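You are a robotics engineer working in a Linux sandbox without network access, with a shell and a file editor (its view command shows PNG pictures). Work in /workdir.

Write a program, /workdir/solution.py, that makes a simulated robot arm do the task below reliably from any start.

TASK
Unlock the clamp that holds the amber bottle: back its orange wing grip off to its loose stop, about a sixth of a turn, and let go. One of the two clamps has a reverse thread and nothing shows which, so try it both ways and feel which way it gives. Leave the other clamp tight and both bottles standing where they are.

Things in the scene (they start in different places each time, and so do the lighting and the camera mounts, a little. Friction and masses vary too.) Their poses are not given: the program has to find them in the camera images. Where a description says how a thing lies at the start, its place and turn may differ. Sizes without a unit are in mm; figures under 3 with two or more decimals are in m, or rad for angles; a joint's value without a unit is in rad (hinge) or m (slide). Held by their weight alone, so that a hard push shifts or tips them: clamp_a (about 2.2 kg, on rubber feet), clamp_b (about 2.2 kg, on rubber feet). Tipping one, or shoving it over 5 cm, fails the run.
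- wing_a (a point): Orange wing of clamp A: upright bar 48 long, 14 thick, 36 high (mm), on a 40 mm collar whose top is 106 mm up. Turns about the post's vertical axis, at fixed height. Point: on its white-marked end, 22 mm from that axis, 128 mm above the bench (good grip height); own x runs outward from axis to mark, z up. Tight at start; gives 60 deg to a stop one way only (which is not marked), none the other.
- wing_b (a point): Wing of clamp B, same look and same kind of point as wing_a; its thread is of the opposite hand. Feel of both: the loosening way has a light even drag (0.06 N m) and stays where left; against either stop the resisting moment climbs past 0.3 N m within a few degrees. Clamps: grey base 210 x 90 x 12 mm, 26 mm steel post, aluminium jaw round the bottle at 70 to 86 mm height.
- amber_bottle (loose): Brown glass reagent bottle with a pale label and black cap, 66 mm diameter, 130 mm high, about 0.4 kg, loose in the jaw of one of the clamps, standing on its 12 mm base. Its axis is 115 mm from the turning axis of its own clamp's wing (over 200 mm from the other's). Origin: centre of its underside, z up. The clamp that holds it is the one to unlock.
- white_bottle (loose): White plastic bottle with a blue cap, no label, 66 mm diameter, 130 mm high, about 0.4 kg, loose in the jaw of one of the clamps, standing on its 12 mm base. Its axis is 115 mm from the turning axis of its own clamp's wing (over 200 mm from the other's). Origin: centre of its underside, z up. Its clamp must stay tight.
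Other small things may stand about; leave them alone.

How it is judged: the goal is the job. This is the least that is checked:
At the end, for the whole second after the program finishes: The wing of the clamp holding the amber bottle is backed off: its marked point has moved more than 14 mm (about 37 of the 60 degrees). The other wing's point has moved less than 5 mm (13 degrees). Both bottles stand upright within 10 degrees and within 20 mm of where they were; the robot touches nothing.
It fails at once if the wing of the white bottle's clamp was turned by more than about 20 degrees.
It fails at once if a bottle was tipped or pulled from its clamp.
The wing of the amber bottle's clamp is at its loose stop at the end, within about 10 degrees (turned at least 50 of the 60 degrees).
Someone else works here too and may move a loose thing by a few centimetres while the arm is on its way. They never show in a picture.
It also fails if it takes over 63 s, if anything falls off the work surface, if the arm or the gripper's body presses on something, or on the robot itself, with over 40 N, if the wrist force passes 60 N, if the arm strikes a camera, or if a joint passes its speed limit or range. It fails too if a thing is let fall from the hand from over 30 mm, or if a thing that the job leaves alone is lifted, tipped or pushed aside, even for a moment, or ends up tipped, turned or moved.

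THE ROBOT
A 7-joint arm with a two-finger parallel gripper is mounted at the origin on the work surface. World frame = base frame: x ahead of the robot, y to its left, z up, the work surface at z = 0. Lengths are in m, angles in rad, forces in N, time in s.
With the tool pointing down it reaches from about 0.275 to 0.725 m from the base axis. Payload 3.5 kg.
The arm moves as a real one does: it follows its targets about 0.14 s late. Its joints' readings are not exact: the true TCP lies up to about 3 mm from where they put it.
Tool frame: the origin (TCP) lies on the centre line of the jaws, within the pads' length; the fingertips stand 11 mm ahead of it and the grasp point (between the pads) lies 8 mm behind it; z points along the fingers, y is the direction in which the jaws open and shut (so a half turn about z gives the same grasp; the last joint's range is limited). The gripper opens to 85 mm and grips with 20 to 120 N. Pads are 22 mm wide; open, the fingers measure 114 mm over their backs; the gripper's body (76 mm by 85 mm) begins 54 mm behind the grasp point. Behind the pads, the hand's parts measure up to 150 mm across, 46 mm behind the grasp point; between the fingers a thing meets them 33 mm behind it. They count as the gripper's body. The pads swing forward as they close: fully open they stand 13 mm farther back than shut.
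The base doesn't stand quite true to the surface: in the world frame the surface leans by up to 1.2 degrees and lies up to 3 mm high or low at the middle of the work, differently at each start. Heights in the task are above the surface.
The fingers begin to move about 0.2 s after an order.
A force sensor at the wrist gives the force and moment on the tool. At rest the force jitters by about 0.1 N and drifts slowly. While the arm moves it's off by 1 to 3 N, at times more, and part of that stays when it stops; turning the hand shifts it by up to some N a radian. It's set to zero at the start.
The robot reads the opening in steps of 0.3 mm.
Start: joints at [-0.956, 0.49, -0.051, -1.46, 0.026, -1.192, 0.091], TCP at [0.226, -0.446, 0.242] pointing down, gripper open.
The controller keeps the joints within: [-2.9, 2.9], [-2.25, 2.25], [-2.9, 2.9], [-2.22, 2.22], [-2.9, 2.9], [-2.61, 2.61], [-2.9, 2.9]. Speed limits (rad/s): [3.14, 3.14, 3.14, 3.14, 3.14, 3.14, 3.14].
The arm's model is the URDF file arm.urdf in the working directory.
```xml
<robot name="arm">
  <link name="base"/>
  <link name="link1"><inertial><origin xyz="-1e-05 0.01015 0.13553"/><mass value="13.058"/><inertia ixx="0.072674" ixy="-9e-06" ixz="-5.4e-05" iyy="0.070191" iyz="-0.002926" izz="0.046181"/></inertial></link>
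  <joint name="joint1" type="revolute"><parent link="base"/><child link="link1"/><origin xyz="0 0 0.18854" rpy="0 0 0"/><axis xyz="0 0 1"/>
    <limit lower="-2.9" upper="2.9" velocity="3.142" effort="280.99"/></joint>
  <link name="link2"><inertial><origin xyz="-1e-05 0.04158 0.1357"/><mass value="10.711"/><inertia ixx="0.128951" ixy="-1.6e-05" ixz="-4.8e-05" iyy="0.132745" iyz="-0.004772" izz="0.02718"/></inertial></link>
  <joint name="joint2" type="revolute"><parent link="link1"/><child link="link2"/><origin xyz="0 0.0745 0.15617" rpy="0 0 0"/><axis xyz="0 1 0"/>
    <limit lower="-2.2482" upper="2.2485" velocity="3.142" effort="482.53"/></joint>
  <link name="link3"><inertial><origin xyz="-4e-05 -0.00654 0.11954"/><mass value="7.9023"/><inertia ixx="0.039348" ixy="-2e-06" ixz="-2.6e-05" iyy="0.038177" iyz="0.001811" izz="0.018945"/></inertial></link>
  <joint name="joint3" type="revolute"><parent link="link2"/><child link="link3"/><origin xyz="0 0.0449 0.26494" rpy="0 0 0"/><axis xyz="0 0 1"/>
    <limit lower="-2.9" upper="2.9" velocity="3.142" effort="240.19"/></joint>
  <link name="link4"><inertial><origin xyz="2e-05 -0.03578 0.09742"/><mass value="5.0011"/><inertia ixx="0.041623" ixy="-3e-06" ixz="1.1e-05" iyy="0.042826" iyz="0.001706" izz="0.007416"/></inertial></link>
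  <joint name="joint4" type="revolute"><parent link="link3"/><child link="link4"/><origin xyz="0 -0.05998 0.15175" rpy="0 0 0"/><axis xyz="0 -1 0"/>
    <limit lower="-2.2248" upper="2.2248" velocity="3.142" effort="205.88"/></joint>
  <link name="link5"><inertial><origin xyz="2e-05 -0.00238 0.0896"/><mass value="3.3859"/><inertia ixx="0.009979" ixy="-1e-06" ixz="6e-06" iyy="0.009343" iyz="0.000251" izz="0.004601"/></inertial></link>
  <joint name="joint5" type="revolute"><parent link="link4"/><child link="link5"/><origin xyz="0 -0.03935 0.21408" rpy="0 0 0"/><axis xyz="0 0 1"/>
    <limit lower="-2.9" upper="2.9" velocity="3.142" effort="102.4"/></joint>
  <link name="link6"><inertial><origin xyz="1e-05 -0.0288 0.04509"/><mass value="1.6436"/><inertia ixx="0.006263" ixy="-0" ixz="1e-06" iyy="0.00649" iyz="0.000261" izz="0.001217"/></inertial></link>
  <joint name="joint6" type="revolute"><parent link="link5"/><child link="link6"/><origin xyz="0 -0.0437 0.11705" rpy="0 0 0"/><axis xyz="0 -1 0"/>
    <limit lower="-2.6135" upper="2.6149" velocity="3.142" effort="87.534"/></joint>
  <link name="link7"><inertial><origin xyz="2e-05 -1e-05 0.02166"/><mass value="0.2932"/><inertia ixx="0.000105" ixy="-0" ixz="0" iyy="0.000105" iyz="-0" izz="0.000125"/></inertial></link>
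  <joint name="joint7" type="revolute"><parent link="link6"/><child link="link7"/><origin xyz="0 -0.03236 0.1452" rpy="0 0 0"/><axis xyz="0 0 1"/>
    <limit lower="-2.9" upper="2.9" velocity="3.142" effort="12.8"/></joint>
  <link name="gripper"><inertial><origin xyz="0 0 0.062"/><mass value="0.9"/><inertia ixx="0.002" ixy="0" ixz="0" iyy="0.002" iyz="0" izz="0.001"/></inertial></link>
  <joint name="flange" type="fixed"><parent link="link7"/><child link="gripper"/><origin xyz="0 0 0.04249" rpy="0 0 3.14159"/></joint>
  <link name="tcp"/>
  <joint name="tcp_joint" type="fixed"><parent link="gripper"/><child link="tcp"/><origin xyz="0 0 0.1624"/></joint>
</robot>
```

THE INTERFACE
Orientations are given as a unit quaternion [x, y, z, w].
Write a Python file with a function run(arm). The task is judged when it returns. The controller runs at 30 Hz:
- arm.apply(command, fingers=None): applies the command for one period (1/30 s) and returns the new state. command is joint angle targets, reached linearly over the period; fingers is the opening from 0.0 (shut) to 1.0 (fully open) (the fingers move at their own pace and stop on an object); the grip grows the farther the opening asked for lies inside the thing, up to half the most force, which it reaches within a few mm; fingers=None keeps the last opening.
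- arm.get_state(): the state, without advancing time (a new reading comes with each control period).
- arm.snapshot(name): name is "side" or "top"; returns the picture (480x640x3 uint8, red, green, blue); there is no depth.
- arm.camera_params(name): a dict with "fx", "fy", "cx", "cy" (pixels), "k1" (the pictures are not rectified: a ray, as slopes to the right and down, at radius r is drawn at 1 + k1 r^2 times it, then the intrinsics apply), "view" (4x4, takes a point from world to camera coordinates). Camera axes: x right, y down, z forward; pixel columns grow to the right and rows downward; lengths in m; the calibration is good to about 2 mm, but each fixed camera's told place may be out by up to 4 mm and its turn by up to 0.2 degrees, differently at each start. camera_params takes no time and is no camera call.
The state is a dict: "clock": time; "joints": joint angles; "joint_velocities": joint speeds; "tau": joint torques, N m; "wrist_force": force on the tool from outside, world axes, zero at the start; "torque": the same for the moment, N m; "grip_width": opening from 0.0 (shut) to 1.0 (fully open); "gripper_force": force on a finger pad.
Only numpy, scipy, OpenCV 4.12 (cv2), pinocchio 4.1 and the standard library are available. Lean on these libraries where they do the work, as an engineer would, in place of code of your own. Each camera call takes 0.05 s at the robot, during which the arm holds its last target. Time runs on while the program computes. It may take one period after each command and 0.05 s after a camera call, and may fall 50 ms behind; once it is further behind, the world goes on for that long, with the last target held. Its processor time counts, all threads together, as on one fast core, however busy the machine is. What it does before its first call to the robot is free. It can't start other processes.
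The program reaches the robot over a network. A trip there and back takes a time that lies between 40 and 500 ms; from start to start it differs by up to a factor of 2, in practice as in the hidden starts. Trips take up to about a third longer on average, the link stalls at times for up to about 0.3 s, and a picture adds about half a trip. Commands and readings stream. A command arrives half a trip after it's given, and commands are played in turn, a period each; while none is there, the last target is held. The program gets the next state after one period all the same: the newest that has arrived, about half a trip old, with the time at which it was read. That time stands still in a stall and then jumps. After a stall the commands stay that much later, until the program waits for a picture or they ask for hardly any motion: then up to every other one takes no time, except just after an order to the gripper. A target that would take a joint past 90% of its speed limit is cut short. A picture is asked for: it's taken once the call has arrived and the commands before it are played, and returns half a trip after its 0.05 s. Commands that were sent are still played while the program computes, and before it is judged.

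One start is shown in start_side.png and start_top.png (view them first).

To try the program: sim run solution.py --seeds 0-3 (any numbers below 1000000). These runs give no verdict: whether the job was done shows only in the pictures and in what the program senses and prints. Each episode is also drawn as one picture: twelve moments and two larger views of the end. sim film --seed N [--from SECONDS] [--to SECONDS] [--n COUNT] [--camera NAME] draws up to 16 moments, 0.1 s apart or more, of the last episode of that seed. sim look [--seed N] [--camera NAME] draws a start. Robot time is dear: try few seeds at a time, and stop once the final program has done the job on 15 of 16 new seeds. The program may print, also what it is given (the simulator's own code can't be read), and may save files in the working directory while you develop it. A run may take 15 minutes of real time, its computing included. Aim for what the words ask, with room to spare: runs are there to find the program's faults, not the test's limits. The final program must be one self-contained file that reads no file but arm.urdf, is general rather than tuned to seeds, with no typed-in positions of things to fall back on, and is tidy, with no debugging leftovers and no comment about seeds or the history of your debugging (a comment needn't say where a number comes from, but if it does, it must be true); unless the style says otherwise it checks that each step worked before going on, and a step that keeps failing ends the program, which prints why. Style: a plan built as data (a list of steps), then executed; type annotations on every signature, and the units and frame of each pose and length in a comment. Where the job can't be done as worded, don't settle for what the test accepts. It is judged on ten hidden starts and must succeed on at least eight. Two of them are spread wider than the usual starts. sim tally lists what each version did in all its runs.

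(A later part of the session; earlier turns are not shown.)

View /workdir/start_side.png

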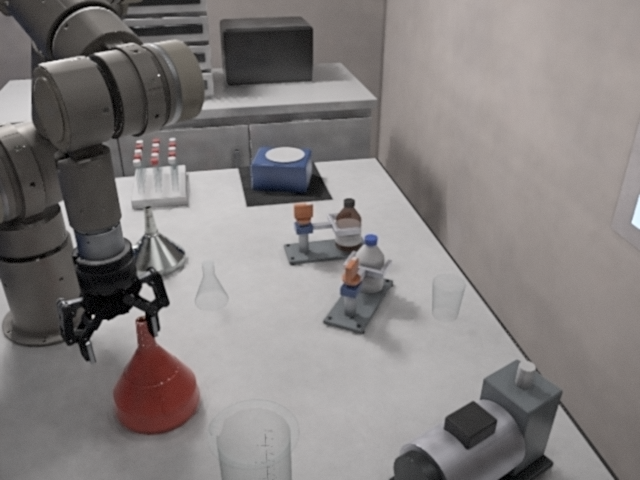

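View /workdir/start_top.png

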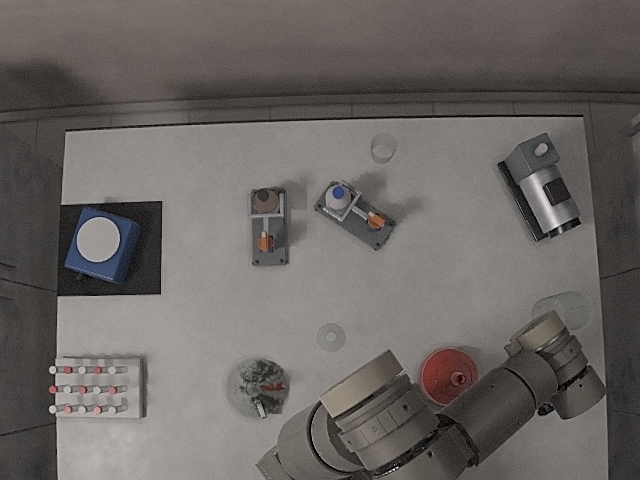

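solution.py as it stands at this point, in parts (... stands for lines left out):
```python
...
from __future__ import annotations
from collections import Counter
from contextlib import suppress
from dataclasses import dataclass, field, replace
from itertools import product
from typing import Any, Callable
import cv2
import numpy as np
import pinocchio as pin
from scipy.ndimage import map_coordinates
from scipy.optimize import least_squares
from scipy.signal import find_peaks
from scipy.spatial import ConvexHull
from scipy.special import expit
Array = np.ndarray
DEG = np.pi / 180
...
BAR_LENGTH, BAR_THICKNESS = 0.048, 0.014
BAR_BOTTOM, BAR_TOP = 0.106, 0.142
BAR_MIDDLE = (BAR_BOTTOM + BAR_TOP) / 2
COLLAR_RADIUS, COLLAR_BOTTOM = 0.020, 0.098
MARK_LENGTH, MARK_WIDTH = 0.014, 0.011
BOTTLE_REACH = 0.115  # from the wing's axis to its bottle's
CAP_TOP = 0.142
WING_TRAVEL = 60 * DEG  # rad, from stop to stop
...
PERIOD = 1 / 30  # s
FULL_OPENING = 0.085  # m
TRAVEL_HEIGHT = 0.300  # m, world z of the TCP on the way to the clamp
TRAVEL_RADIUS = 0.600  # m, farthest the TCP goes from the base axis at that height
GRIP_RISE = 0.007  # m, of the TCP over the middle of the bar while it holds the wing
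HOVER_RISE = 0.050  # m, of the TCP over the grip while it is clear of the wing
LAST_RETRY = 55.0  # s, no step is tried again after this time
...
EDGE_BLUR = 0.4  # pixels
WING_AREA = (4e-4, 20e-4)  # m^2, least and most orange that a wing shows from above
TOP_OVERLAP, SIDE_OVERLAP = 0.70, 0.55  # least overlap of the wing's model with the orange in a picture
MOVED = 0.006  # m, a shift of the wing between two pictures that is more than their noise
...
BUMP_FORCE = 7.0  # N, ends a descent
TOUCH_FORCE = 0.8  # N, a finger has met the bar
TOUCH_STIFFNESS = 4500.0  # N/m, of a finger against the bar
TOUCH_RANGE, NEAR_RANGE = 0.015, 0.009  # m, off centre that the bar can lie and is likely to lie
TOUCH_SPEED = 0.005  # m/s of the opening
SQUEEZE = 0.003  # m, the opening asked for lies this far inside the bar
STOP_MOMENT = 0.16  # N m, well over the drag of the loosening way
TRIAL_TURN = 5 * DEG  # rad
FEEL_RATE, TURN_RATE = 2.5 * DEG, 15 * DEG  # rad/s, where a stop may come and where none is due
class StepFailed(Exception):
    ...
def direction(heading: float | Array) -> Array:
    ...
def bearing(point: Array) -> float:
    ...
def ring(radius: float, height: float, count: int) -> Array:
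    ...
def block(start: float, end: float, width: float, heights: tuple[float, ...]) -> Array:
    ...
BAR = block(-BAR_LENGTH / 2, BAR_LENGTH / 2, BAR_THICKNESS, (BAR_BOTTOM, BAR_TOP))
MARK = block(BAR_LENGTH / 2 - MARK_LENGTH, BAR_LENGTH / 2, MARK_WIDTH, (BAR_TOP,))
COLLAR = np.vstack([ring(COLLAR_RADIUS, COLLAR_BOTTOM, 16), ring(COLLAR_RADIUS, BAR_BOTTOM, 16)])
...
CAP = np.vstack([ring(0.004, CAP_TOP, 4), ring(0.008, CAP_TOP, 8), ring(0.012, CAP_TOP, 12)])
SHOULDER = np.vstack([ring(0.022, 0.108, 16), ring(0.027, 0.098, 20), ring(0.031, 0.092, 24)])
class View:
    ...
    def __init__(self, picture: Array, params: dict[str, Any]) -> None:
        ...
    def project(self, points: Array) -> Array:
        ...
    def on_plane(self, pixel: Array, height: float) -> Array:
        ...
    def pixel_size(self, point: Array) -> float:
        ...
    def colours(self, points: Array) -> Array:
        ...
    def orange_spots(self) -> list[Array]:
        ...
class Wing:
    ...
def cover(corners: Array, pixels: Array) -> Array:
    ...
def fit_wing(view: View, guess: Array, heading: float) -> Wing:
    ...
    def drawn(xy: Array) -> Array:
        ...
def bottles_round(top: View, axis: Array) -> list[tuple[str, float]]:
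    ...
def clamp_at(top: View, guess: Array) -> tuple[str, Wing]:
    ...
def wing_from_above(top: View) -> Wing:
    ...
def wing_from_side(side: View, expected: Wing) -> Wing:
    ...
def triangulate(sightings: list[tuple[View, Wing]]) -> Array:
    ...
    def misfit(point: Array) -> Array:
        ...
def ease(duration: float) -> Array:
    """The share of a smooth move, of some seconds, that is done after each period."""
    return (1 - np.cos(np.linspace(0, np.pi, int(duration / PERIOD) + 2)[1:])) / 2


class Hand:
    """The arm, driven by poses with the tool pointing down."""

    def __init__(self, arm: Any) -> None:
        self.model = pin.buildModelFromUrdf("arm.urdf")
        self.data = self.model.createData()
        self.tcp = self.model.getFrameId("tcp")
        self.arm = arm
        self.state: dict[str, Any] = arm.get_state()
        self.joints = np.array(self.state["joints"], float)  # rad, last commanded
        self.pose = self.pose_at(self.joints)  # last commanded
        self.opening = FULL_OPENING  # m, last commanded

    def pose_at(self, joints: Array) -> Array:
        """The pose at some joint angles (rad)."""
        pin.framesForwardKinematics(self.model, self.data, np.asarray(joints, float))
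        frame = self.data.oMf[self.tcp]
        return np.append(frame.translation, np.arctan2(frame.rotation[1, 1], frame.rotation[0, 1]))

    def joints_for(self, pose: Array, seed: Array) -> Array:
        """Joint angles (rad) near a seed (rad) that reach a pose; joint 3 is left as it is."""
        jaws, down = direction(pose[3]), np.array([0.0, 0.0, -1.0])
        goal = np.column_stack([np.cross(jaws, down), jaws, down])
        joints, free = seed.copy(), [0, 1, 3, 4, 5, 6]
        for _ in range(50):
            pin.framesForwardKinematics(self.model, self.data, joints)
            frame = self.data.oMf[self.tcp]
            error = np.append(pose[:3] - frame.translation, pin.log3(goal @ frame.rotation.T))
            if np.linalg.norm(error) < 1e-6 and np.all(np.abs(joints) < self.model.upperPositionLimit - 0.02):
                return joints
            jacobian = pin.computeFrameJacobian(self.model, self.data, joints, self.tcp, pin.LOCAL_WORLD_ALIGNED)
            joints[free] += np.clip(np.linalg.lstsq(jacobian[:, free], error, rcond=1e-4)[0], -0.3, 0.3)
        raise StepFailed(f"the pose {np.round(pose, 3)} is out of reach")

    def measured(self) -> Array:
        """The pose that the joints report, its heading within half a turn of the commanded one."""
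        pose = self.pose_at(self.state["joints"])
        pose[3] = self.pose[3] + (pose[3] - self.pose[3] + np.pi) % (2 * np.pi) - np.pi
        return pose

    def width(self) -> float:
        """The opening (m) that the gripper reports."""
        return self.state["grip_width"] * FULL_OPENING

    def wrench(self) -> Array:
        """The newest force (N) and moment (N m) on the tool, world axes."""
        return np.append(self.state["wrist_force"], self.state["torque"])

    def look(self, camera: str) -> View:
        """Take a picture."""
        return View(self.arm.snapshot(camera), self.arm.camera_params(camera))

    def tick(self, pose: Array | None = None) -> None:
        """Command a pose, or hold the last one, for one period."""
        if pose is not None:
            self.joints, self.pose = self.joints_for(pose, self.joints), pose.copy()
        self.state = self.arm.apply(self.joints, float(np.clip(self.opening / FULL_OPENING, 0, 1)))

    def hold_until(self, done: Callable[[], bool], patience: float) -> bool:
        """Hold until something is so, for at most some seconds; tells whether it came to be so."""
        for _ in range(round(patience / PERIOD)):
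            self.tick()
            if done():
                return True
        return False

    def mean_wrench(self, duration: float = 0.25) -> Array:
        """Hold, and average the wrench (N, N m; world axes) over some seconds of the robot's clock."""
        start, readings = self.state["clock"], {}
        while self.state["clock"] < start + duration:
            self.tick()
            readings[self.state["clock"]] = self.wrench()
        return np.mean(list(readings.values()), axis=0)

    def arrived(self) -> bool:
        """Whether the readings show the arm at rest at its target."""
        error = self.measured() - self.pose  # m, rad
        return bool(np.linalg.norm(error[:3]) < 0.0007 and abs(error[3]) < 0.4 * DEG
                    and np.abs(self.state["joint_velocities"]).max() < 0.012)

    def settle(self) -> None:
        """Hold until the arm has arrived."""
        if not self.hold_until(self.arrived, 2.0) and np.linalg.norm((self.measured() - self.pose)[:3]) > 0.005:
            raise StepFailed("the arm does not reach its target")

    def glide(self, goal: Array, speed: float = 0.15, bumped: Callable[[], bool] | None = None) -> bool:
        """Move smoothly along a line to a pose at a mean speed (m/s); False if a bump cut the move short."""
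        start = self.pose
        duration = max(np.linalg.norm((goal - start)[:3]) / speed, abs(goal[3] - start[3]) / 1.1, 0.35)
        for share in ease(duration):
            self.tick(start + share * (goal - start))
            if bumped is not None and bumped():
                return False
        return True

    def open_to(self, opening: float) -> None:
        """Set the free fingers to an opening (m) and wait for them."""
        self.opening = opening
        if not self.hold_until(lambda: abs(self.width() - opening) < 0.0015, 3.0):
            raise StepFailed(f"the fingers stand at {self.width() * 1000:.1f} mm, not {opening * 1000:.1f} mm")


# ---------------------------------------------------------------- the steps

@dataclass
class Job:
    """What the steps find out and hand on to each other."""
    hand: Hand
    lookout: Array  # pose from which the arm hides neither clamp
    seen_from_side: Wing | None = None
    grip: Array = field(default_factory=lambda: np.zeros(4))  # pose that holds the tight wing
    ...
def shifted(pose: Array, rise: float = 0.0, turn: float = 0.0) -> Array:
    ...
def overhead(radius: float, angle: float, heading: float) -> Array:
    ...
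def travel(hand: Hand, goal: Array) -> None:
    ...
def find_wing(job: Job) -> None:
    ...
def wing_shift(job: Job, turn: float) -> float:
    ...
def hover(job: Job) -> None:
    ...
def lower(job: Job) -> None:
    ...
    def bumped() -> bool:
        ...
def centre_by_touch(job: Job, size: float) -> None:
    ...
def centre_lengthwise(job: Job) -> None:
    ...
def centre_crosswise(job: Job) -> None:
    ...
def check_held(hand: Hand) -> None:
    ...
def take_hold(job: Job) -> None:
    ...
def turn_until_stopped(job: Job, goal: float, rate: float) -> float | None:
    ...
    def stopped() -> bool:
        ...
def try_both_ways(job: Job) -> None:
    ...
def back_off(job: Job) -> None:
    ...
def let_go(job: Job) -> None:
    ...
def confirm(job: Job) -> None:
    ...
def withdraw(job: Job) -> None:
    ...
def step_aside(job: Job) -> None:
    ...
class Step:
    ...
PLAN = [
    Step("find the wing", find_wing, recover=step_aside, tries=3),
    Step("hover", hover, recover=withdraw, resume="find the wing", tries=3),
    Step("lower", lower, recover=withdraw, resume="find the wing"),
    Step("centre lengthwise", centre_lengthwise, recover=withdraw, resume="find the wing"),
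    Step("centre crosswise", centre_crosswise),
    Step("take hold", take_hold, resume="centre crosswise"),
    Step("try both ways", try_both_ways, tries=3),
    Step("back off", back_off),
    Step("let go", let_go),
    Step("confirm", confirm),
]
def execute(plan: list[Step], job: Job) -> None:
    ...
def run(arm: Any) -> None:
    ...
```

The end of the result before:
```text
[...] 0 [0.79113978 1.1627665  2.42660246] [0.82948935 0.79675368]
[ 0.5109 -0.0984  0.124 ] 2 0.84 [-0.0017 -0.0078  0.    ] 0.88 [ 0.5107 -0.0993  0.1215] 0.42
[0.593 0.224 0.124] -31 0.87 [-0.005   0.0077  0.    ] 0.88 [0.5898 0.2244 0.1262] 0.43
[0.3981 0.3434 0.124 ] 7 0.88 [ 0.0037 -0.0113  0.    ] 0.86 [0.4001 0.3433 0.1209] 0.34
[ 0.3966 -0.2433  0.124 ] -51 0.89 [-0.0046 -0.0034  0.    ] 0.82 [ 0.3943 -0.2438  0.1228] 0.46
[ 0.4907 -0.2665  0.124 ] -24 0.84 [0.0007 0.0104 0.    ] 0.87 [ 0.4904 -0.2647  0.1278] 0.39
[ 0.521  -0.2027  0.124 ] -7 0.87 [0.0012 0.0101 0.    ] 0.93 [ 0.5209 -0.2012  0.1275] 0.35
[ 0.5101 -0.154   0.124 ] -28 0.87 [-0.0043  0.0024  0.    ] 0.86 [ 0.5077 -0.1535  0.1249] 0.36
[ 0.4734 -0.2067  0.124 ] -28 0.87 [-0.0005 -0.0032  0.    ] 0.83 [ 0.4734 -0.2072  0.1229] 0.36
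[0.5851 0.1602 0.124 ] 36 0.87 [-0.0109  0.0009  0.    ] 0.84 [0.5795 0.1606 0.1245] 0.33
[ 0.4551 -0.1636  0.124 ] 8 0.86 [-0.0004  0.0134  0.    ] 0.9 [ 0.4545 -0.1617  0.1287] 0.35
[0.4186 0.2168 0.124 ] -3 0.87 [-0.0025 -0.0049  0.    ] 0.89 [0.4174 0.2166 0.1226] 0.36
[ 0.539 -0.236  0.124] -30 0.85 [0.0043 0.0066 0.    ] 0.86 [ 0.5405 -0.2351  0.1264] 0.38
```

```bash
cd /workdir; cat solution.py - > dev.py <<'E'

_find=find_wing;N=[0]
def faulty(job):
    _find(job);N[0]+=1
    if N[0]==1:   # as if the clamp were moved after the first look
        d=np.array([.015,-.022,0]);job.grip[:3]+=d;job.seen_from_side=replace(job.seen_from_side,middle=job.seen_from_side.middle+d)
    else: job.grip[3]+=7*DEG   # and a poor heading
PLAN[0]=replace(PLAN[0],action=faulty)
E
sim run dev.py --seeds 638,606
```

```text
seed 638: ran (60.52 s, 0.29 s of it while the program computed)
  peaks (forces smoothed over 0.04 s; joint_speed as a share of its limit): {'wrist_N': 16.05, 'joint_speed': 0.54}
  printed:
     0.0 s: find the wing
      the wing is at [0.321 0.263 0.128] m, heading 28 deg
     0.0 s: hover
      the wing has moved by 25 mm; trying again
    12.1 s: find the wing
      the wing is at [0.321 0.263 0.128] m, heading 28 deg
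    12.1 s: hover
    17.9 s: lower
    20.5 s: centre lengthwise
      the bar lies -2.6 mm off centre
    26.1 s: centre crosswise
      the bar lies +4.1 mm off centre
    33.9 s: take hold
    35.5 s: try both ways
      the wing gives in 2 of the two ways; trying again
    40.9 s: try both ways
      it gives anticlockwise
    48.8 s: back off
      60.7 deg from stop to stop
    56.3 s: let go
    58.6 s: confirm
    Done: the wing of the amber bottle's clamp is at its loose stop.
seed 606: ran (48.89 s, 0.55 s of it while the program computed)
  peaks (forces smoothed over 0.04 s; joint_speed as a share of its limit): {'wrist_N': 11.07, 'joint_speed': 0.54}
  printed:
     0.0 s: find the wing
      the wing is at [ 0.368 -0.315  0.124] m, heading -38 deg
     0.0 s: hover
      the wing has moved by 26 mm; trying again
     9.1 s: find the wing
      the wing is at [ 0.368 -0.315  0.124] m, heading -38 deg
     9.1 s: hover
    13.1 s: lower
    15.7 s: centre lengthwise
      the bar lies +1.5 mm off centre
    21.7 s: centre crosswise
      the bar lies -3.0 mm off centre
    30.3 s: take hold
    31.6 s: try both ways
      it gives clockwise
    34.7 s: back off
      65.6 deg from stop to stop
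    44.9 s: let go
    47.1 s: confirm
    Done: the wing of the amber bottle's clamp is at its loose stop.
seed 606 drawn, picture: /workdir/pics/film_24_606.png
seed 638 drawn, picture: /workdir/pics/film_24_638.png
2 run
```

```bash
cd /workdir; sed -n 1,310p solution.py; awk 'length>120' solution.py; python - <<'E'
import ast,re
s=open('/workdir/solution.py').read()
for n in ast.walk(ast.parse(s)):
    if isinstance(n,ast.FunctionDef):
        if n.returns is None or any(a.annotation is None and a.arg!='self' for a in n.args.args): print('unannotated',n.name)
        if len(re.findall(r'\b'+n.name+r'\b',s))<2: print('unused',n.name)
for c in set(re.findall(r'\b[A-Z][A-Z_]{2,}\b',s)):
    if len(re.findall(r'\b'+c+r'\b',s))<2: print('once',c)
E
```

```text
"""Unlock the clamp that holds the amber bottle.

The cameras find the right wing to within some millimetres. The fingers then find its axis by touch, so that
the grip does not drag the clamp. The hand tries both ways, turns the way that gives until it feels the stop,
and lets go.

Units are m, rad, s, N and N m. "World" is the robot's base frame. A heading is an angle about world z, from
world x. A pose is [x, y, z, heading]: the TCP (m, world) with the tool pointing down, and the heading (rad)
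of the line along which the jaws open.
"""
from __future__ import annotations

from collections import Counter
from contextlib import suppress
from dataclasses import dataclass, field, replace
from itertools import product
from typing import Any, Callable

import cv2
import numpy as np
import pinocchio as pin
from scipy.ndimage import map_coordinates
from scipy.optimize import least_squares
from scipy.signal import find_peaks
from scipy.spatial import ConvexHull
from scipy.special import expit

Array = np.ndarray
DEG = np.pi / 180

# The clamp (m; heights are above the bench).
BAR_LENGTH, BAR_THICKNESS = 0.048, 0.014
BAR_BOTTOM, BAR_TOP = 0.106, 0.142
BAR_MIDDLE = (BAR_BOTTOM + BAR_TOP) / 2
COLLAR_RADIUS, COLLAR_BOTTOM = 0.020, 0.098
MARK_LENGTH, MARK_WIDTH = 0.014, 0.011
BOTTLE_REACH = 0.115  # from the wing's axis to its bottle's
CAP_TOP = 0.142
WING_TRAVEL = 60 * DEG  # rad, from stop to stop

# Moving.
PERIOD = 1 / 30  # s
FULL_OPENING = 0.085  # m
TRAVEL_HEIGHT = 0.300  # m, world z of the TCP on the way to the clamp
TRAVEL_RADIUS = 0.600  # m, farthest the TCP goes from the base axis at that height
GRIP_RISE = 0.007  # m, of the TCP over the middle of the bar while it holds the wing
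HOVER_RISE = 0.050  # m, of the TCP over the grip while it is clear of the wing
LAST_RETRY = 55.0  # s, no step is tried again after this time

# Seeing.
EDGE_BLUR = 0.4  # pixels
WING_AREA = (4e-4, 20e-4)  # m^2, least and most orange that a wing shows from above
TOP_OVERLAP, SIDE_OVERLAP = 0.70, 0.55  # least overlap of the wing's model with the orange in a picture
MOVED = 0.006  # m, a shift of the wing between two pictures that is more than their noise

# Feeling.
BUMP_FORCE = 7.0  # N, ends a descent
TOUCH_FORCE = 0.8  # N, a finger has met the bar
TOUCH_STIFFNESS = 4500.0  # N/m, of a finger against the bar
TOUCH_RANGE, NEAR_RANGE = 0.015, 0.009  # m, off centre that the bar can lie and is likely to lie
TOUCH_SPEED = 0.005  # m/s of the opening
SQUEEZE = 0.003  # m, the opening asked for lies this far inside the bar
STOP_MOMENT = 0.16  # N m, well over the drag of the loosening way
TRIAL_TURN = 5 * DEG  # rad
FEEL_RATE, TURN_RATE = 2.5 * DEG, 15 * DEG  # rad/s, where a stop may come and where none is due


class StepFailed(Exception):
    """A step did not achieve what it is for; the message says why."""


def direction(heading: float | Array) -> Array:
    """The level unit vector or vectors (world) at a heading or headings (rad)."""
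    return np.stack([np.cos(heading), np.sin(heading), np.zeros_like(heading)], axis=-1)


def bearing(point: Array) -> float:
    """The heading (rad) from the base to a point or pose (m, world)."""
    return float(np.arctan2(point[1], point[0]))


def ring(radius: float, height: float, count: int) -> Array:
    """Points (count x 3; m) on a level circle round the z axis; radius and height in m."""
    return radius * direction(np.linspace(0, 2 * np.pi, count, endpoint=False)) + [0, 0, height]


def block(start: float, end: float, width: float, heights: tuple[float, ...]) -> Array:
    """Corners (n x 3; m) of a block that lies along the x axis from start to end; all in m."""
    return np.array(list(product((start, end), (-width / 2, width / 2), heights)))


# ---------------------------------------------------------------- seeing

# The wing's convex parts (m; origin on its axis at the bench, x towards the mark, z up).
BAR = block(-BAR_LENGTH / 2, BAR_LENGTH / 2, BAR_THICKNESS, (BAR_BOTTOM, BAR_TOP))
MARK = block(BAR_LENGTH / 2 - MARK_LENGTH, BAR_LENGTH / 2, MARK_WIDTH, (BAR_TOP,))
COLLAR = np.vstack([ring(COLLAR_RADIUS, COLLAR_BOTTOM, 16), ring(COLLAR_RADIUS, BAR_BOTTOM, 16)])
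# Points on a bottle as seen from above (m; origin on its axis at the bench, z up).
CAP = np.vstack([ring(0.004, CAP_TOP, 4), ring(0.008, CAP_TOP, 8), ring(0.012, CAP_TOP, 12)])
SHOULDER = np.vstack([ring(0.022, 0.108, 16), ring(0.027, 0.098, 20), ring(0.031, 0.092, 24)])


class View:
    """One picture with its calibration, its colours balanced so that the bench is white."""

    def __init__(self, picture: Array, params: dict[str, Any]) -> None:
        self.matrix = np.array([[params["fx"], 0, params["cx"]], [0, params["fy"], params["cy"]], [0, 0, 1]])
        self.distortion = np.array([params["k1"], 0.0, 0.0, 0.0])
        view = np.asarray(params["view"], float)
        self.rotation, self.shift = view[:3, :3], view[:3, 3]  # world to camera; shift in m
        self.centre = -self.rotation.T @ self.shift  # m, world
        rgb = cv2.GaussianBlur(picture.astype(np.float32), (0, 0), 0.7)
        self.rgb = rgb / np.median(rgb[160:360:4, 200:440:4].reshape(-1, 3), axis=0)

    def project(self, points: Array) -> Array:
        """Pixels (n x 2; column, row) of points (m, world)."""
        local = np.reshape(points, (-1, 3)) @ self.rotation.T + self.shift
        return cv2.projectPoints(local, np.zeros(3), np.zeros(3), self.matrix, self.distortion)[0][:, 0]

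    def on_plane(self, pixel: Array, height: float) -> Array:
        """The point (m, world) that a pixel shows at a height (m, world z)."""
        slopes = cv2.undistortPoints(np.array([[pixel]], float), self.matrix, self.distortion)[0, 0]
        ray = self.rotation.T @ np.append(slopes, 1.0)
        return self.centre + ray * (height - self.centre[2]) / ray[2]

    def pixel_size(self, point: Array) -> float:
        """The length (m) that one pixel covers at a point (m, world)."""
        return float((self.rotation @ point + self.shift)[2] / self.matrix[0, 0])

    def colours(self, points: Array) -> Array:
        """Red, green and blue (3 x ...) at points (... x 3; m, world)."""
        where = self.project(points).T[::-1]
        samples = [map_coordinates(self.rgb[..., k], where, order=1, mode="nearest") for k in range(3)]
        return np.reshape(samples, (3, *points.shape[:-1]))

    def orange_spots(self) -> list[Array]:
        """Centres (m, world, at the bar's height) of the orange blobs of about a wing's size."""
        hsv = cv2.cvtColor(self.rgb, cv2.COLOR_RGB2HSV)  # hue in degrees
        _, _, stats, centres = cv2.connectedComponentsWithStats(cv2.inRange(hsv, (7, 0.32, 0.2), (42, 1, 99)))
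        spots = [(count, self.on_plane(centre, BAR_MIDDLE))
                 for count, centre in zip(stats[1:, cv2.CC_STAT_AREA], centres[1:]) if count > 20]
        return [spot for count, spot in spots if WING_AREA[0] < count * self.pixel_size(spot) ** 2 < WING_AREA[1]]


@dataclass(frozen=True)
class Wing:
    """A wing as one camera sees it."""
    middle: Array  # m, world: on the axis, halfway up the bar
    heading: float  # rad, world: from the axis to the mark
    overlap: float  # 0 to 1, of the model with the orange in the picture


def cover(corners: Array, pixels: Array) -> Array:
    """How far (0 to 1) each pixel lies within the blurred convex hull of some corners (pixels)."""
    sides = ConvexHull(corners).equations
    return expit(-(pixels @ sides[:, :2].T + sides[:, 2]).max(axis=1) / EDGE_BLUR)


def fit_wing(view: View, guess: Array, heading: float) -> Wing:
    """Slide the wing's outline, at a heading (rad, world), level from a guess (m, world) onto the orange."""
    half = int(0.040 / view.pixel_size(guess))
    window = np.mgrid[-half:half + 1, -half:half + 1].reshape(2, -1).T + np.round(view.project(guess)).astype(int)
    pixels = np.clip(window, 0, np.array(view.rgb.shape[1::-1]) - 1)
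    red, _, blue = view.rgb[pixels[:, 1], pixels[:, 0]].T
    warmth = (red - blue) / np.sqrt(red + 0.05)
    seen = np.clip(2 * warmth / max(np.percentile(warmth, 92), 0.1) - 0.4, 0, 1)
    turn = pin.utils.rotate("z", float(heading))

    def drawn(xy: Array) -> Array:
        foot = np.append(xy, guess[2] - BAR_MIDDLE)  # m, world
        bar, collar, mark = (cover(view.project(part @ turn.T + foot), pixels) for part in (BAR, COLLAR, MARK))
        return np.maximum(bar, collar) * (1 - mark)

    best = least_squares(lambda xy: drawn(xy) - seen, guess[:2], x_scale=0.003, ftol=1e-3, max_nfev=15).x
    model = drawn(best)
    return Wing(np.append(best, guess[2]), heading, np.minimum(model, seen).sum() / np.maximum(model, seen).sum())


def bottles_round(top: View, axis: Array) -> list[tuple[str, float]]:
    """Kind ("amber" or "white") and heading (rad, world) of each bottle a jaw's reach from an axis (m, world)."""
    headings = bearing(axis) + np.arange(-180, 180) * DEG
    feet = (axis * [1, 1, 0] + BOTTLE_REACH * direction(headings))[:, None]  # m, world
    cap, shoulder = ((c[0] - c[2]) / (c.sum(axis=0) + 0.1)  # warmth: red against blue
                     for c in (top.colours(feet + CAP), top.colours(feet + SHOULDER)))
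    glass = np.where(np.abs(shoulder) < 0.18, shoulder, 0)  # brown glass is only faintly warm
    found = []
    for kind, profile, least in (("white", -cap.mean(axis=1), 0.08), ("amber", glass.mean(axis=1), 0.012)):
        _, peaks = find_peaks(profile, height=least, prominence=least, width=8, distance=30)
        middles = (peaks["left_ips"] + peaks["right_ips"]) / 2
        found += [(kind, float(headings[0] + middle * DEG)) for middle in middles]
    return found


def clamp_at(top: View, guess: Array) -> tuple[str, Wing]:
    """The kind of bottle held, or "none", and the wing near a guess (m, world).

    A tight wing's mark points at its own bottle, so the bottle gives the wing's heading.
    """
    fits = [(kind, fit_wing(top, guess, heading)) for kind, heading in bottles_round(top, guess)]
    return max(fits, key=lambda fit: fit[1].overlap, default=("none", Wing(guess, 0.0, 0.0)))


def wing_from_above(top: View) -> Wing:
    """The wing of the amber bottle's clamp."""
    rough = [clamp_at(top, spot)[1] for spot in top.orange_spots()]
    clamps = [clamp_at(top, wing.middle) for wing in rough if wing.overlap > 0]
    amber = [wing for kind, wing in clamps if kind == "amber" and wing.overlap > TOP_OVERLAP]
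    if not amber:
        raise StepFailed("the top camera shows no wing with an amber bottle")
    return max(amber, key=lambda wing: wing.overlap)


def wing_from_side(side: View, expected: Wing) -> Wing:
    """The wing in the side picture, near where it is expected."""
    wing = fit_wing(side, fit_wing(side, expected.middle, expected.heading).middle, expected.heading)
    if wing.overlap < SIDE_OVERLAP:
        raise StepFailed("the side camera does not show the wing where it is expected")
    return wing


def triangulate(sightings: list[tuple[View, Wing]]) -> Array:
    """The middle of the bar (m, world) that agrees best with each camera and with the bar's known height."""
    def misfit(point: Array) -> Array:
        across = [(view.project(point) - view.project(wing.middle))[0] * view.pixel_size(point)
                  for view, wing in sightings]  # m, across each line of sight
        return np.append(across, 0.7 * (point[2] - BAR_MIDDLE))

    return least_squares(misfit, sightings[0][1].middle, x_scale=0.003).x


# ---------------------------------------------------------------- moving and feeling

def ease(duration: float) -> Array:
    """The share of a smooth move, of some seconds, that is done after each period."""
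    return (1 - np.cos(np.linspace(0, np.pi, int(duration / PERIOD) + 2)[1:])) / 2


class Hand:
    """The arm, driven by poses with the tool pointing down."""

    def __init__(self, arm: Any) -> None:
        self.model = pin.buildModelFromUrdf("arm.urdf")
        self.data = self.model.createData()
        self.tcp = self.model.getFrameId("tcp")
        self.arm = arm
        self.state: dict[str, Any] = arm.get_state()
        self.joints = np.array(self.state["joints"], float)  # rad, last commanded
        self.pose = self.pose_at(self.joints)  # last commanded
        self.opening = FULL_OPENING  # m, last commanded

    def pose_at(self, joints: Array) -> Array:
        """The pose at some joint angles (rad)."""
        pin.framesForwardKinematics(self.model, self.data, np.asarray(joints, float))
        frame = self.data.oMf[self.tcp]
        return np.append(frame.translation, np.arctan2(frame.rotation[1, 1], frame.rotation[0, 1]))

    def joints_for(self, pose: Array, seed: Array) -> Array:
        """Joint angles (rad) near a seed (rad) that reach a pose; joint 3 is left as it is."""
        jaws, down = direction(pose[3]), np.array([0.0, 0.0, -1.0])
        goal = np.column_stack([np.cross(jaws, down), jaws, down])
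        joints, free = seed.copy(), [0, 1, 3, 4, 5, 6]
        for _ in range(50):
            pin.framesForwardKinematics(self.model, self.data, joints)
            frame = self.data.oMf[self.tcp]
            error = np.append(pose[:3] - frame.translation, pin.log3(goal @ frame.rotation.T))
            if np.linalg.norm(error) < 1e-6 and np.all(np.abs(joints) < self.model.upperPositionLimit - 0.02):
                return joints
            jacobian = pin.computeFrameJacobian(self.model, self.data, joints, self.tcp, pin.LOCAL_WORLD_ALIGNED)
            joints[free] += np.clip(np.linalg.lstsq(jacobian[:, free], error, rcond=1e-4)[0], -0.3, 0.3)
        raise StepFailed(f"the pose {np.round(pose, 3)} is out of reach")

    def measured(self) -> Array:
        """The pose that the joints report, its heading within half a turn of the commanded one."""
        pose = self.pose_at(self.state["joints"])
        pose[3] = self.pose[3] + (pose[3] - self.pose[3] + np.pi) % (2 * np.pi) - np.pi
        return pose

    def width(self) -> float:
        """The opening (m) that the gripper reports."""
        return self.state["grip_width"] * FULL_OPENING

    def wrench(self) -> Array:
        """The newest force (N) and moment (N m) on the tool, world axes."""
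        return np.append(self.state["wrist_force"], self.state["torque"])

    def look(self, camera: str) -> View:
        """Take a picture."""
        return View(self.arm.snapshot(camera), self.arm.camera_params(camera))

    def tick(self, pose: Array | None = None) -> None:
        """Command a pose, or hold the last one, for one period."""
        if pose is not None:
            self.joints, self.pose = self.joints_for(pose, self.joints), pose.copy()
        self.state = self.arm.apply(self.joints, float(np.clip(self.opening / FULL_OPENING, 0, 1)))

    def hold_until(self, done: Callable[[], bool], patience: float) -> bool:
        """Hold until something is so, for at most some seconds; tells whether it came to be so."""
        for _ in range(round(patience / PERIOD)):
            self.tick()
            if done():
                return True
        return False

    def mean_wrench(self, duration: float = 0.25) -> Array:
        """Hold, and average the wrench (N, N m; world axes) over some seconds of the robot's clock."""
        start, readings = self.state["clock"], {}
        while self.state["clock"] < start + duration:
            self.tick()
            readings[self.state["clock"]] = self.wrench()
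        return np.mean(list(readings.values()), axis=0)
unused run
once CC_STAT_AREA
once LOCAL_WORLD_ALIGNED
```

```bash
cd /workdir; python - <<'E'
s=open('solution.py').read()
s=s.replace("pose: Array, seed: Array","pose: Array, guess: Array").replace("near a seed (rad)","near a guess (rad)").replace("seed.copy()","guess.copy()")
s=s.replace("self.pose_at(self.joints)  # last commanded","self.pose_at(self.joints)  # m, rad, world; last commanded")
s=s.replace("lookout: Array  # pose from","lookout: Array  # pose (m, rad, world) from").replace("# pose that holds the tight wing","# pose (m, rad, world) that holds the tight wing")
assert 'seed' not in s
open('solution.py','w').write(s)
E
sim run solution.py --seeds 2000-2007 | grep -v ' s: '
```

```text
seed 2000: ran (38.13 s, 0.17 s of it while the program computed)
  peaks (forces smoothed over 0.04 s; joint_speed as a share of its limit): {'wrist_N': 6.96, 'joint_speed': 0.5}
  printed:
      the wing is at [ 0.528 -0.274  0.129] m, heading 2 deg
      the bar lies -0.2 mm off centre
      the bar lies -0.9 mm off centre
      it gives clockwise
      60.7 deg from stop to stop
    Done: the wing of the amber bottle's clamp is at its loose stop.
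seed 2001: ran (36.64 s, 0.15 s of it while the program computed)
  peaks (forces smoothed over 0.04 s; joint_speed as a share of its limit): {'wrist_N': 7.8, 'joint_speed': 0.54}
  printed:
      the wing is at [ 0.554 -0.145  0.125] m, heading 48 deg
      the bar lies +0.0 mm off centre
      the bar lies -1.6 mm off centre
      it gives clockwise
      60.8 deg from stop to stop
    Done: the wing of the amber bottle's clamp is at its loose stop.
seed 2002: ran (37.4 s, 0.16 s of it while the program computed)
  peaks (forces smoothed over 0.04 s; joint_speed as a share of its limit): {'wrist_N': 7.43, 'joint_speed': 0.54}
  printed:
      the wing is at [0.562 0.242 0.125] m, heading -12 deg
      the bar lies +1.5 mm off centre
      the bar lies +3.8 mm off centre
      it gives anticlockwise
      60.9 deg from stop to stop
    Done: the wing of the amber bottle's clamp is at its loose stop.
seed 2003: ran (37.61 s, 0.18 s of it while the program computed)
  peaks (forces smoothed over 0.04 s; joint_speed as a share of its limit): {'wrist_N': 7.96, 'joint_speed': 0.54}
  printed:
      the wing is at [0.595 0.134 0.121] m, heading -49 deg
      the bar lies +1.0 mm off centre
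      the bar lies -0.2 mm off centre
      it gives anticlockwise
      60.8 deg from stop to stop
    Done: the wing of the amber bottle's clamp is at its loose stop.
seed 2004: ran (37.49 s, 0.16 s of it while the program computed)
  peaks (forces smoothed over 0.04 s; joint_speed as a share of its limit): {'wrist_N': 7.85, 'joint_speed': 0.54}
  printed:
      the wing is at [ 0.492 -0.255  0.124] m, heading 24 deg
      the bar lies -1.1 mm off centre
      the bar lies -1.7 mm off centre
      it gives clockwise
      60.9 deg from stop to stop
    Done: the wing of the amber bottle's clamp is at its loose stop.
seed 2005: ran (36.06 s, 0.13 s of it while the program computed)
  peaks (forces smoothed over 0.04 s; joint_speed as a share of its limit): {'wrist_N': 8.45, 'joint_speed': 0.54}
  printed:
      the wing is at [0.463 0.099 0.124] m, heading 23 deg
      the bar lies -1.8 mm off centre
      the bar lies +1.7 mm off centre
      it gives clockwise
      60.7 deg from stop to stop
    Done: the wing of the amber bottle's clamp is at its loose stop.
seed 2006: ran (35.29 s, 0.14 s of it while the program computed)
  peaks (forces smoothed over 0.04 s; joint_speed as a share of its limit): {'wrist_N': 7.41, 'joint_speed': 0.54}
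  printed:
      the wing is at [0.514 0.271 0.12 ] m, heading -7 deg
      the bar lies -7.7 mm off centre
      the bar lies -1.8 mm off centre
      it gives clockwise
      60.7 deg from stop to stop
    Done: the wing of the amber bottle's clamp is at its loose stop.
seed 2007: ran (36.02 s, 0.12 s of it while the program computed)
  peaks (forces smoothed over 0.04 s; joint_speed as a share of its limit): {'wrist_N': 7.26, 'joint_speed': 0.54}
  printed:
      the wing is at [0.523 0.25  0.123] m, heading -18 deg
      the bar lies -4.4 mm off centre
      the bar lies +1.7 mm off centre
      it gives anticlockwise
      60.6 deg from stop to stop
    Done: the wing of the amber bottle's clamp is at its loose stop.
seed 2000 drawn, picture: /workdir/pics/film_32_2000.png
seed 2001 drawn, picture: /workdir/pics/film_32_2001.png
seed 2002 drawn, picture: /workdir/pics/film_32_2002.png
seed 2003 drawn, picture: /workdir/pics/film_32_2003.png
seed 2004 drawn, picture: /workdir/pics/film_32_2004.png
seed 2005 drawn, picture: /workdir/pics/film_32_2005.png
seed 2006 drawn, picture: /workdir/pics/film_32_2006.png
seed 2007 drawn, picture: /workdir/pics/film_32_2007.png
8 run
```

```bash
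cd /workdir; sim run solution.py --seeds 2008-2015 | grep -v ' s: ' | grep -v drawn; python - <<'E'
import cv2,glob,numpy as np
for b in (0,1):
  R=[]
  for s in range(2000+8*b,2008+8*b):
    im=cv2.imread(glob.glob('/workdir/pics/film_*_%d.png'%s)[0])
    st=cv2.resize(im[60:190,95:225],(390,390),interpolation=cv2.INTER_CUBIC)
    en=cv2.resize(im[675+120:675+380,600+190:600+450],(390,390),interpolation=cv2.INTER_CUBIC)
    x=np.hstack([st,en]);cv2.putText(x,str(s),(5,20),0,.7,(0,255,255),2);R.append(x)
  cv2.imwrite('/tmp/f%d.png'%b,np.vstack([np.hstack(R[i:i+2]) for i in range(0,8,2)]))
E
sim tally
```

View /tmp/f0.png

View /tmp/f1.png

```text
seed 2008: ran (40.53 s, 0.18 s of it while the program computed)
  peaks (forces smoothed over 0.04 s; joint_speed as a share of its limit): {'wrist_N': 10.0, 'joint_speed': 0.54}
  printed:
      the wing is at [0.384 0.204 0.125] m, heading 49 deg
      the bar lies -4.1 mm off centre
      the bar lies +1.2 mm off centre
      it gives anticlockwise
      60.7 deg from stop to stop
    Done: the wing of the amber bottle's clamp is at its loose stop.
seed 2009: ran (38.44 s, 0.16 s of it while the program computed)
  peaks (forces smoothed over 0.04 s; joint_speed as a share of its limit): {'wrist_N': 11.35, 'joint_speed': 0.54}
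  printed:
      the wing is at [ 0.48  -0.102  0.123] m, heading -9 deg
      the bar lies -1.7 mm off centre
      the bar lies +3.4 mm off centre
      it gives anticlockwise
      60.6 deg from stop to stop
    Done: the wing of the amber bottle's clamp is at its loose stop.
seed 2010: ran (37.04 s, 0.18 s of it while the program computed)
  peaks (forces smoothed over 0.04 s; joint_speed as a share of its limit): {'wrist_N': 7.81, 'joint_speed': 0.53}
  printed:
      the wing is at [0.484 0.106 0.124] m, heading -35 deg
      the bar lies +3.5 mm off centre
      the bar lies -1.5 mm off centre
      it gives clockwise
      60.8 deg from stop to stop
    Done: the wing of the amber bottle's clamp is at its loose stop.
seed 2011: ran (37.18 s, 0.15 s of it while the program computed)
  peaks (forces smoothed over 0.04 s; joint_speed as a share of its limit): {'wrist_N': 6.35, 'joint_speed': 0.54}
  printed:
      the wing is at [0.494 0.234 0.124] m, heading 53 deg
      the bar lies -3.1 mm off centre
      the bar lies -1.5 mm off centre
      it gives anticlockwise
      60.7 deg from stop to stop
    Done: the wing of the amber bottle's clamp is at its loose stop.
seed 2012: ran (37.52 s, 0.12 s of it while the program computed)
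  peaks (forces smoothed over 0.04 s; joint_speed as a share of its limit): {'wrist_N': 7.39, 'joint_speed': 0.52}
  printed:
      the wing is at [ 0.586 -0.052  0.128] m, heading -7 deg
      the bar lies +3.0 mm off centre
      the bar lies -5.0 mm off centre
      it gives anticlockwise
      61.0 deg from stop to stop
    Done: the wing of the amber bottle's clamp is at its loose stop.
seed 2013: ran (37.17 s, 0.12 s of it while the program computed)
  peaks (forces smoothed over 0.04 s; joint_speed as a share of its limit): {'wrist_N': 7.92, 'joint_speed': 0.54}
  printed:
      the wing is at [ 0.574 -0.174  0.129] m, heading 19 deg
      the bar lies -1.8 mm off centre
      the bar lies -3.4 mm off centre
      it gives clockwise
      60.9 deg from stop to stop
    Done: the wing of the amber bottle's clamp is at its loose stop.
seed 2014: ran (39.46 s, 0.09 s of it while the program computed)
  peaks (forces smoothed over 0.04 s; joint_speed as a share of its limit): {'wrist_N': 9.34, 'joint_speed': 0.54}
  printed:
      the wing is at [0.558 0.233 0.126] m, heading 12 deg
      the bar lies -0.5 mm off centre
      the bar lies -2.0 mm off centre
      it gives clockwise
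      60.6 deg from stop to stop
    Done: the wing of the amber bottle's clamp is at its loose stop.
seed 2015: ran (35.33 s, 0.12 s of it while the program computed)
  peaks (forces smoothed over 0.04 s; joint_speed as a share of its limit): {'wrist_N': 6.89, 'joint_speed': 0.54}
  printed:
      the wing is at [ 0.517 -0.168  0.126] m, heading 57 deg
      the bar lies -0.8 mm off centre
      the bar lies -2.0 mm off centre
      it gives clockwise
      60.6 deg from stop to stop
    Done: the wing of the amber bottle's clamp is at its loose stop.
8 run
version 1, cap.py: 12 runs, on seeds 0-11; peak wrist force 0 N, highest fall 0 mm, largest shift of a thing to be left alone 0 mm
version 2, dev.py: 2 runs, on seeds 0-1; peak wrist force 12 N, highest fall 0 mm, largest shift of a thing to be left alone 0 mm
version 3, dev.py: 4 runs, on seeds 2-5; peak wrist force 18 N, highest fall 0 mm, largest shift of a thing to be left alone 1 mm
version 4, dev.py: 4 runs, on seeds 2-3,12-13; peak wrist force 9 N, highest fall 0 mm, largest shift of a thing to be left alone 0 mm
version 5, dev.py: 2 runs, on seeds 606,638; peak wrist force 16 N, highest fall 0 mm, largest shift of a thing to be left alone 0 mm
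version 6, solution.py as it stands: 16 runs, on seeds 2000-2015; peak wrist force 11 N, highest fall 0 mm, largest shift of a thing to be left alone 0 mm
```

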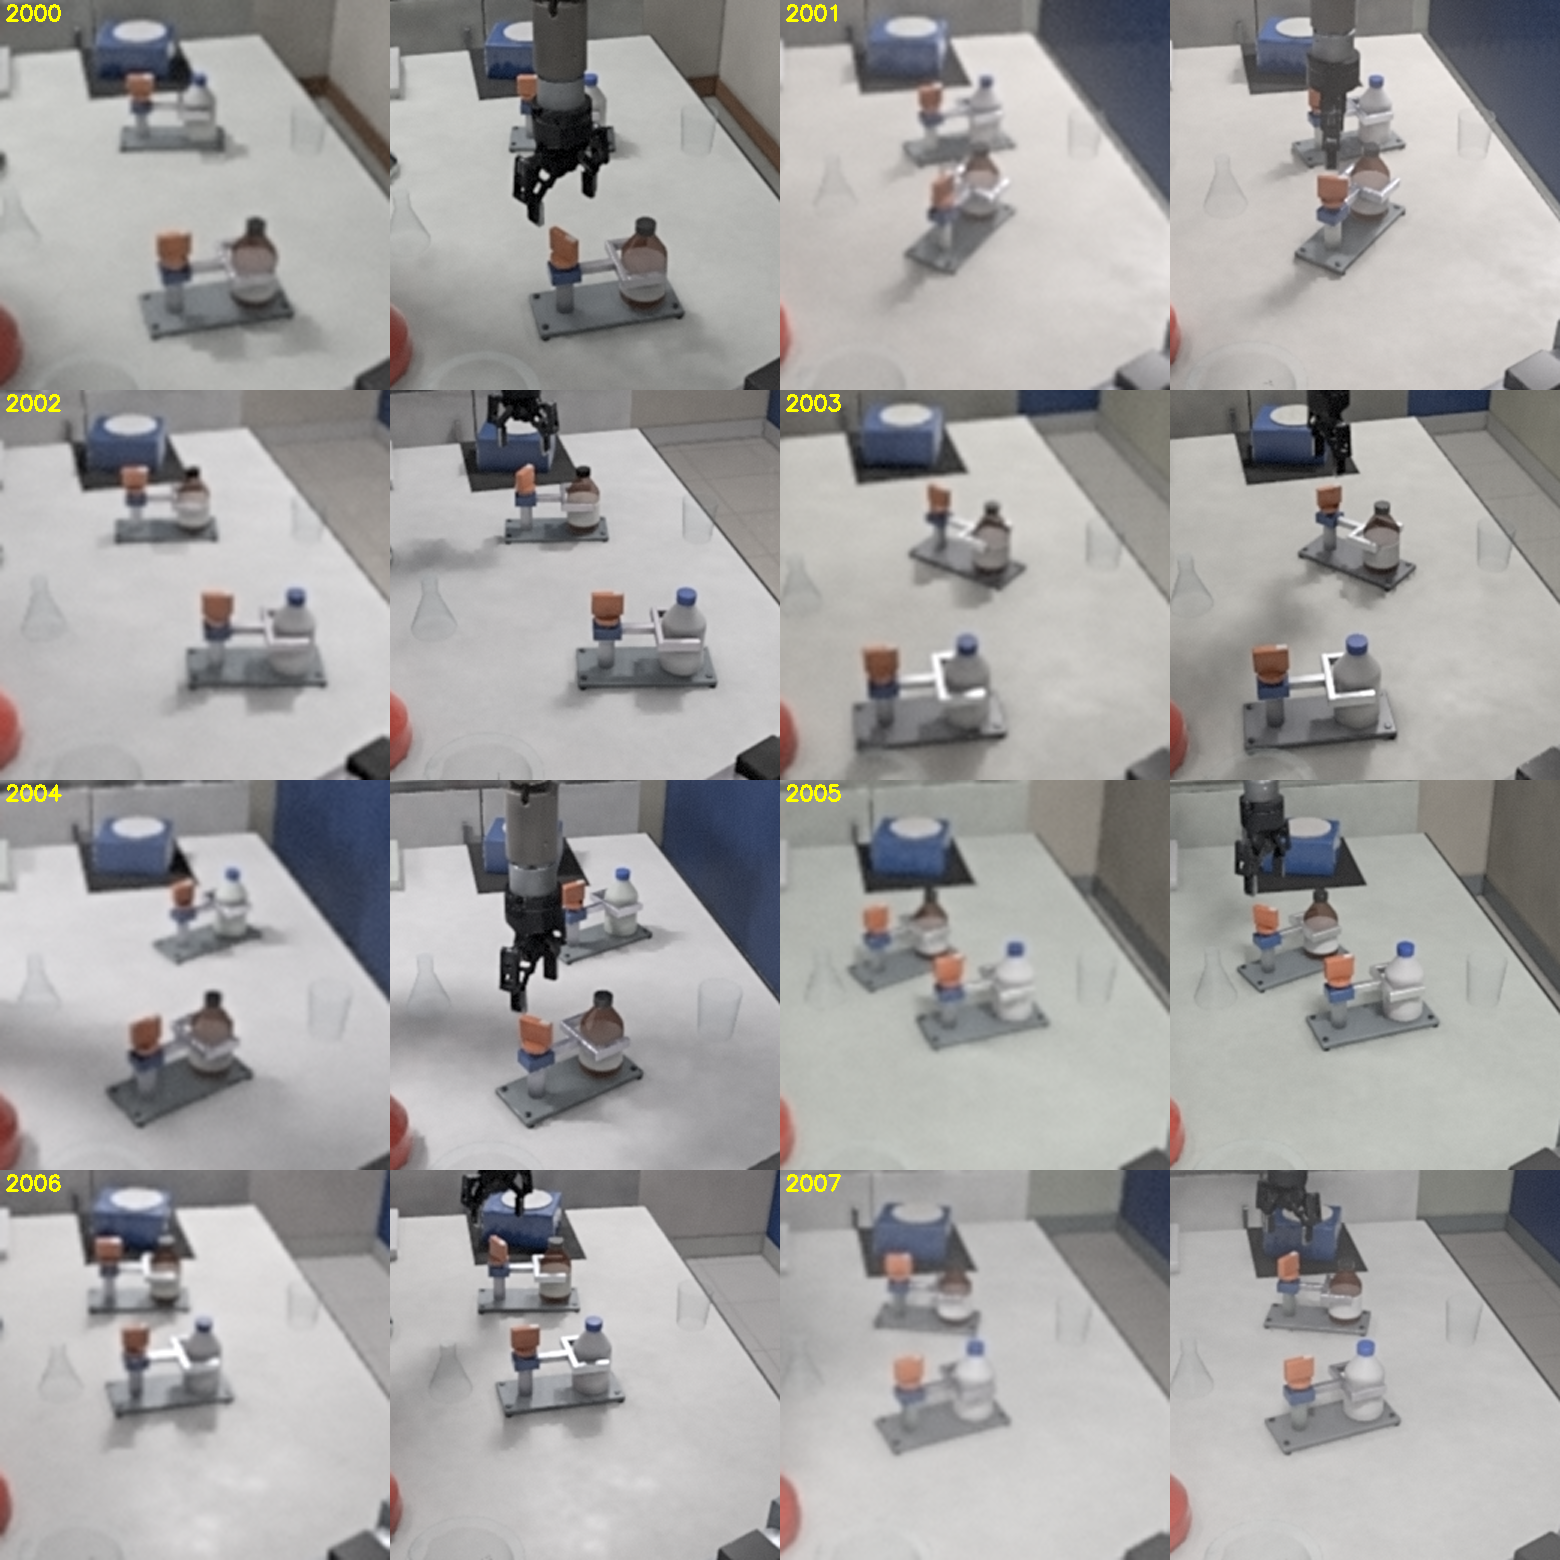

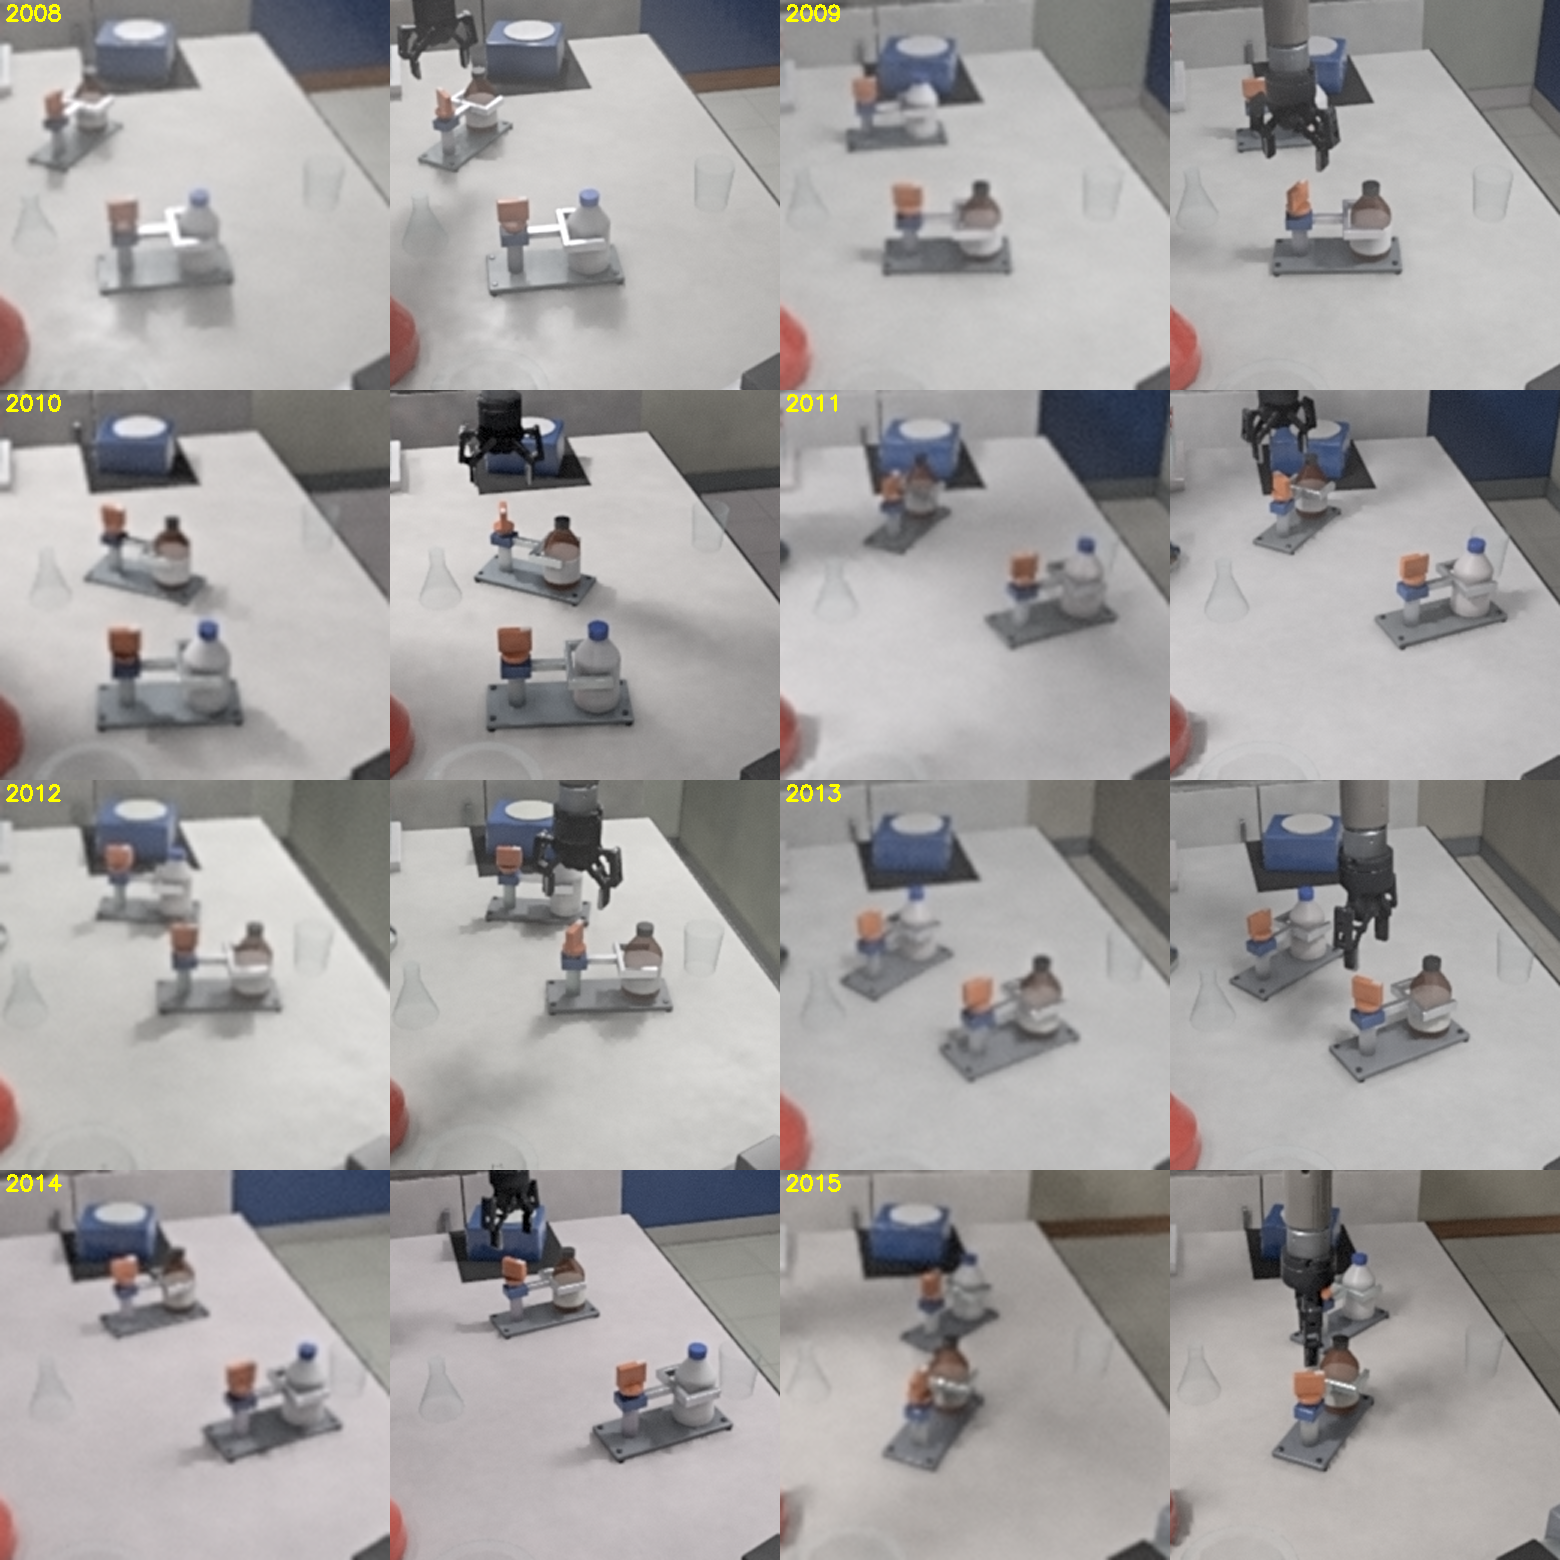

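```bash
cd /workdir; rm -rf cap.py dev.py vis.py wrap.txt data old looks __pycache__; ls
```

```text
arm.urdf
pics
solution.py
start_side.png
start_top.png
```

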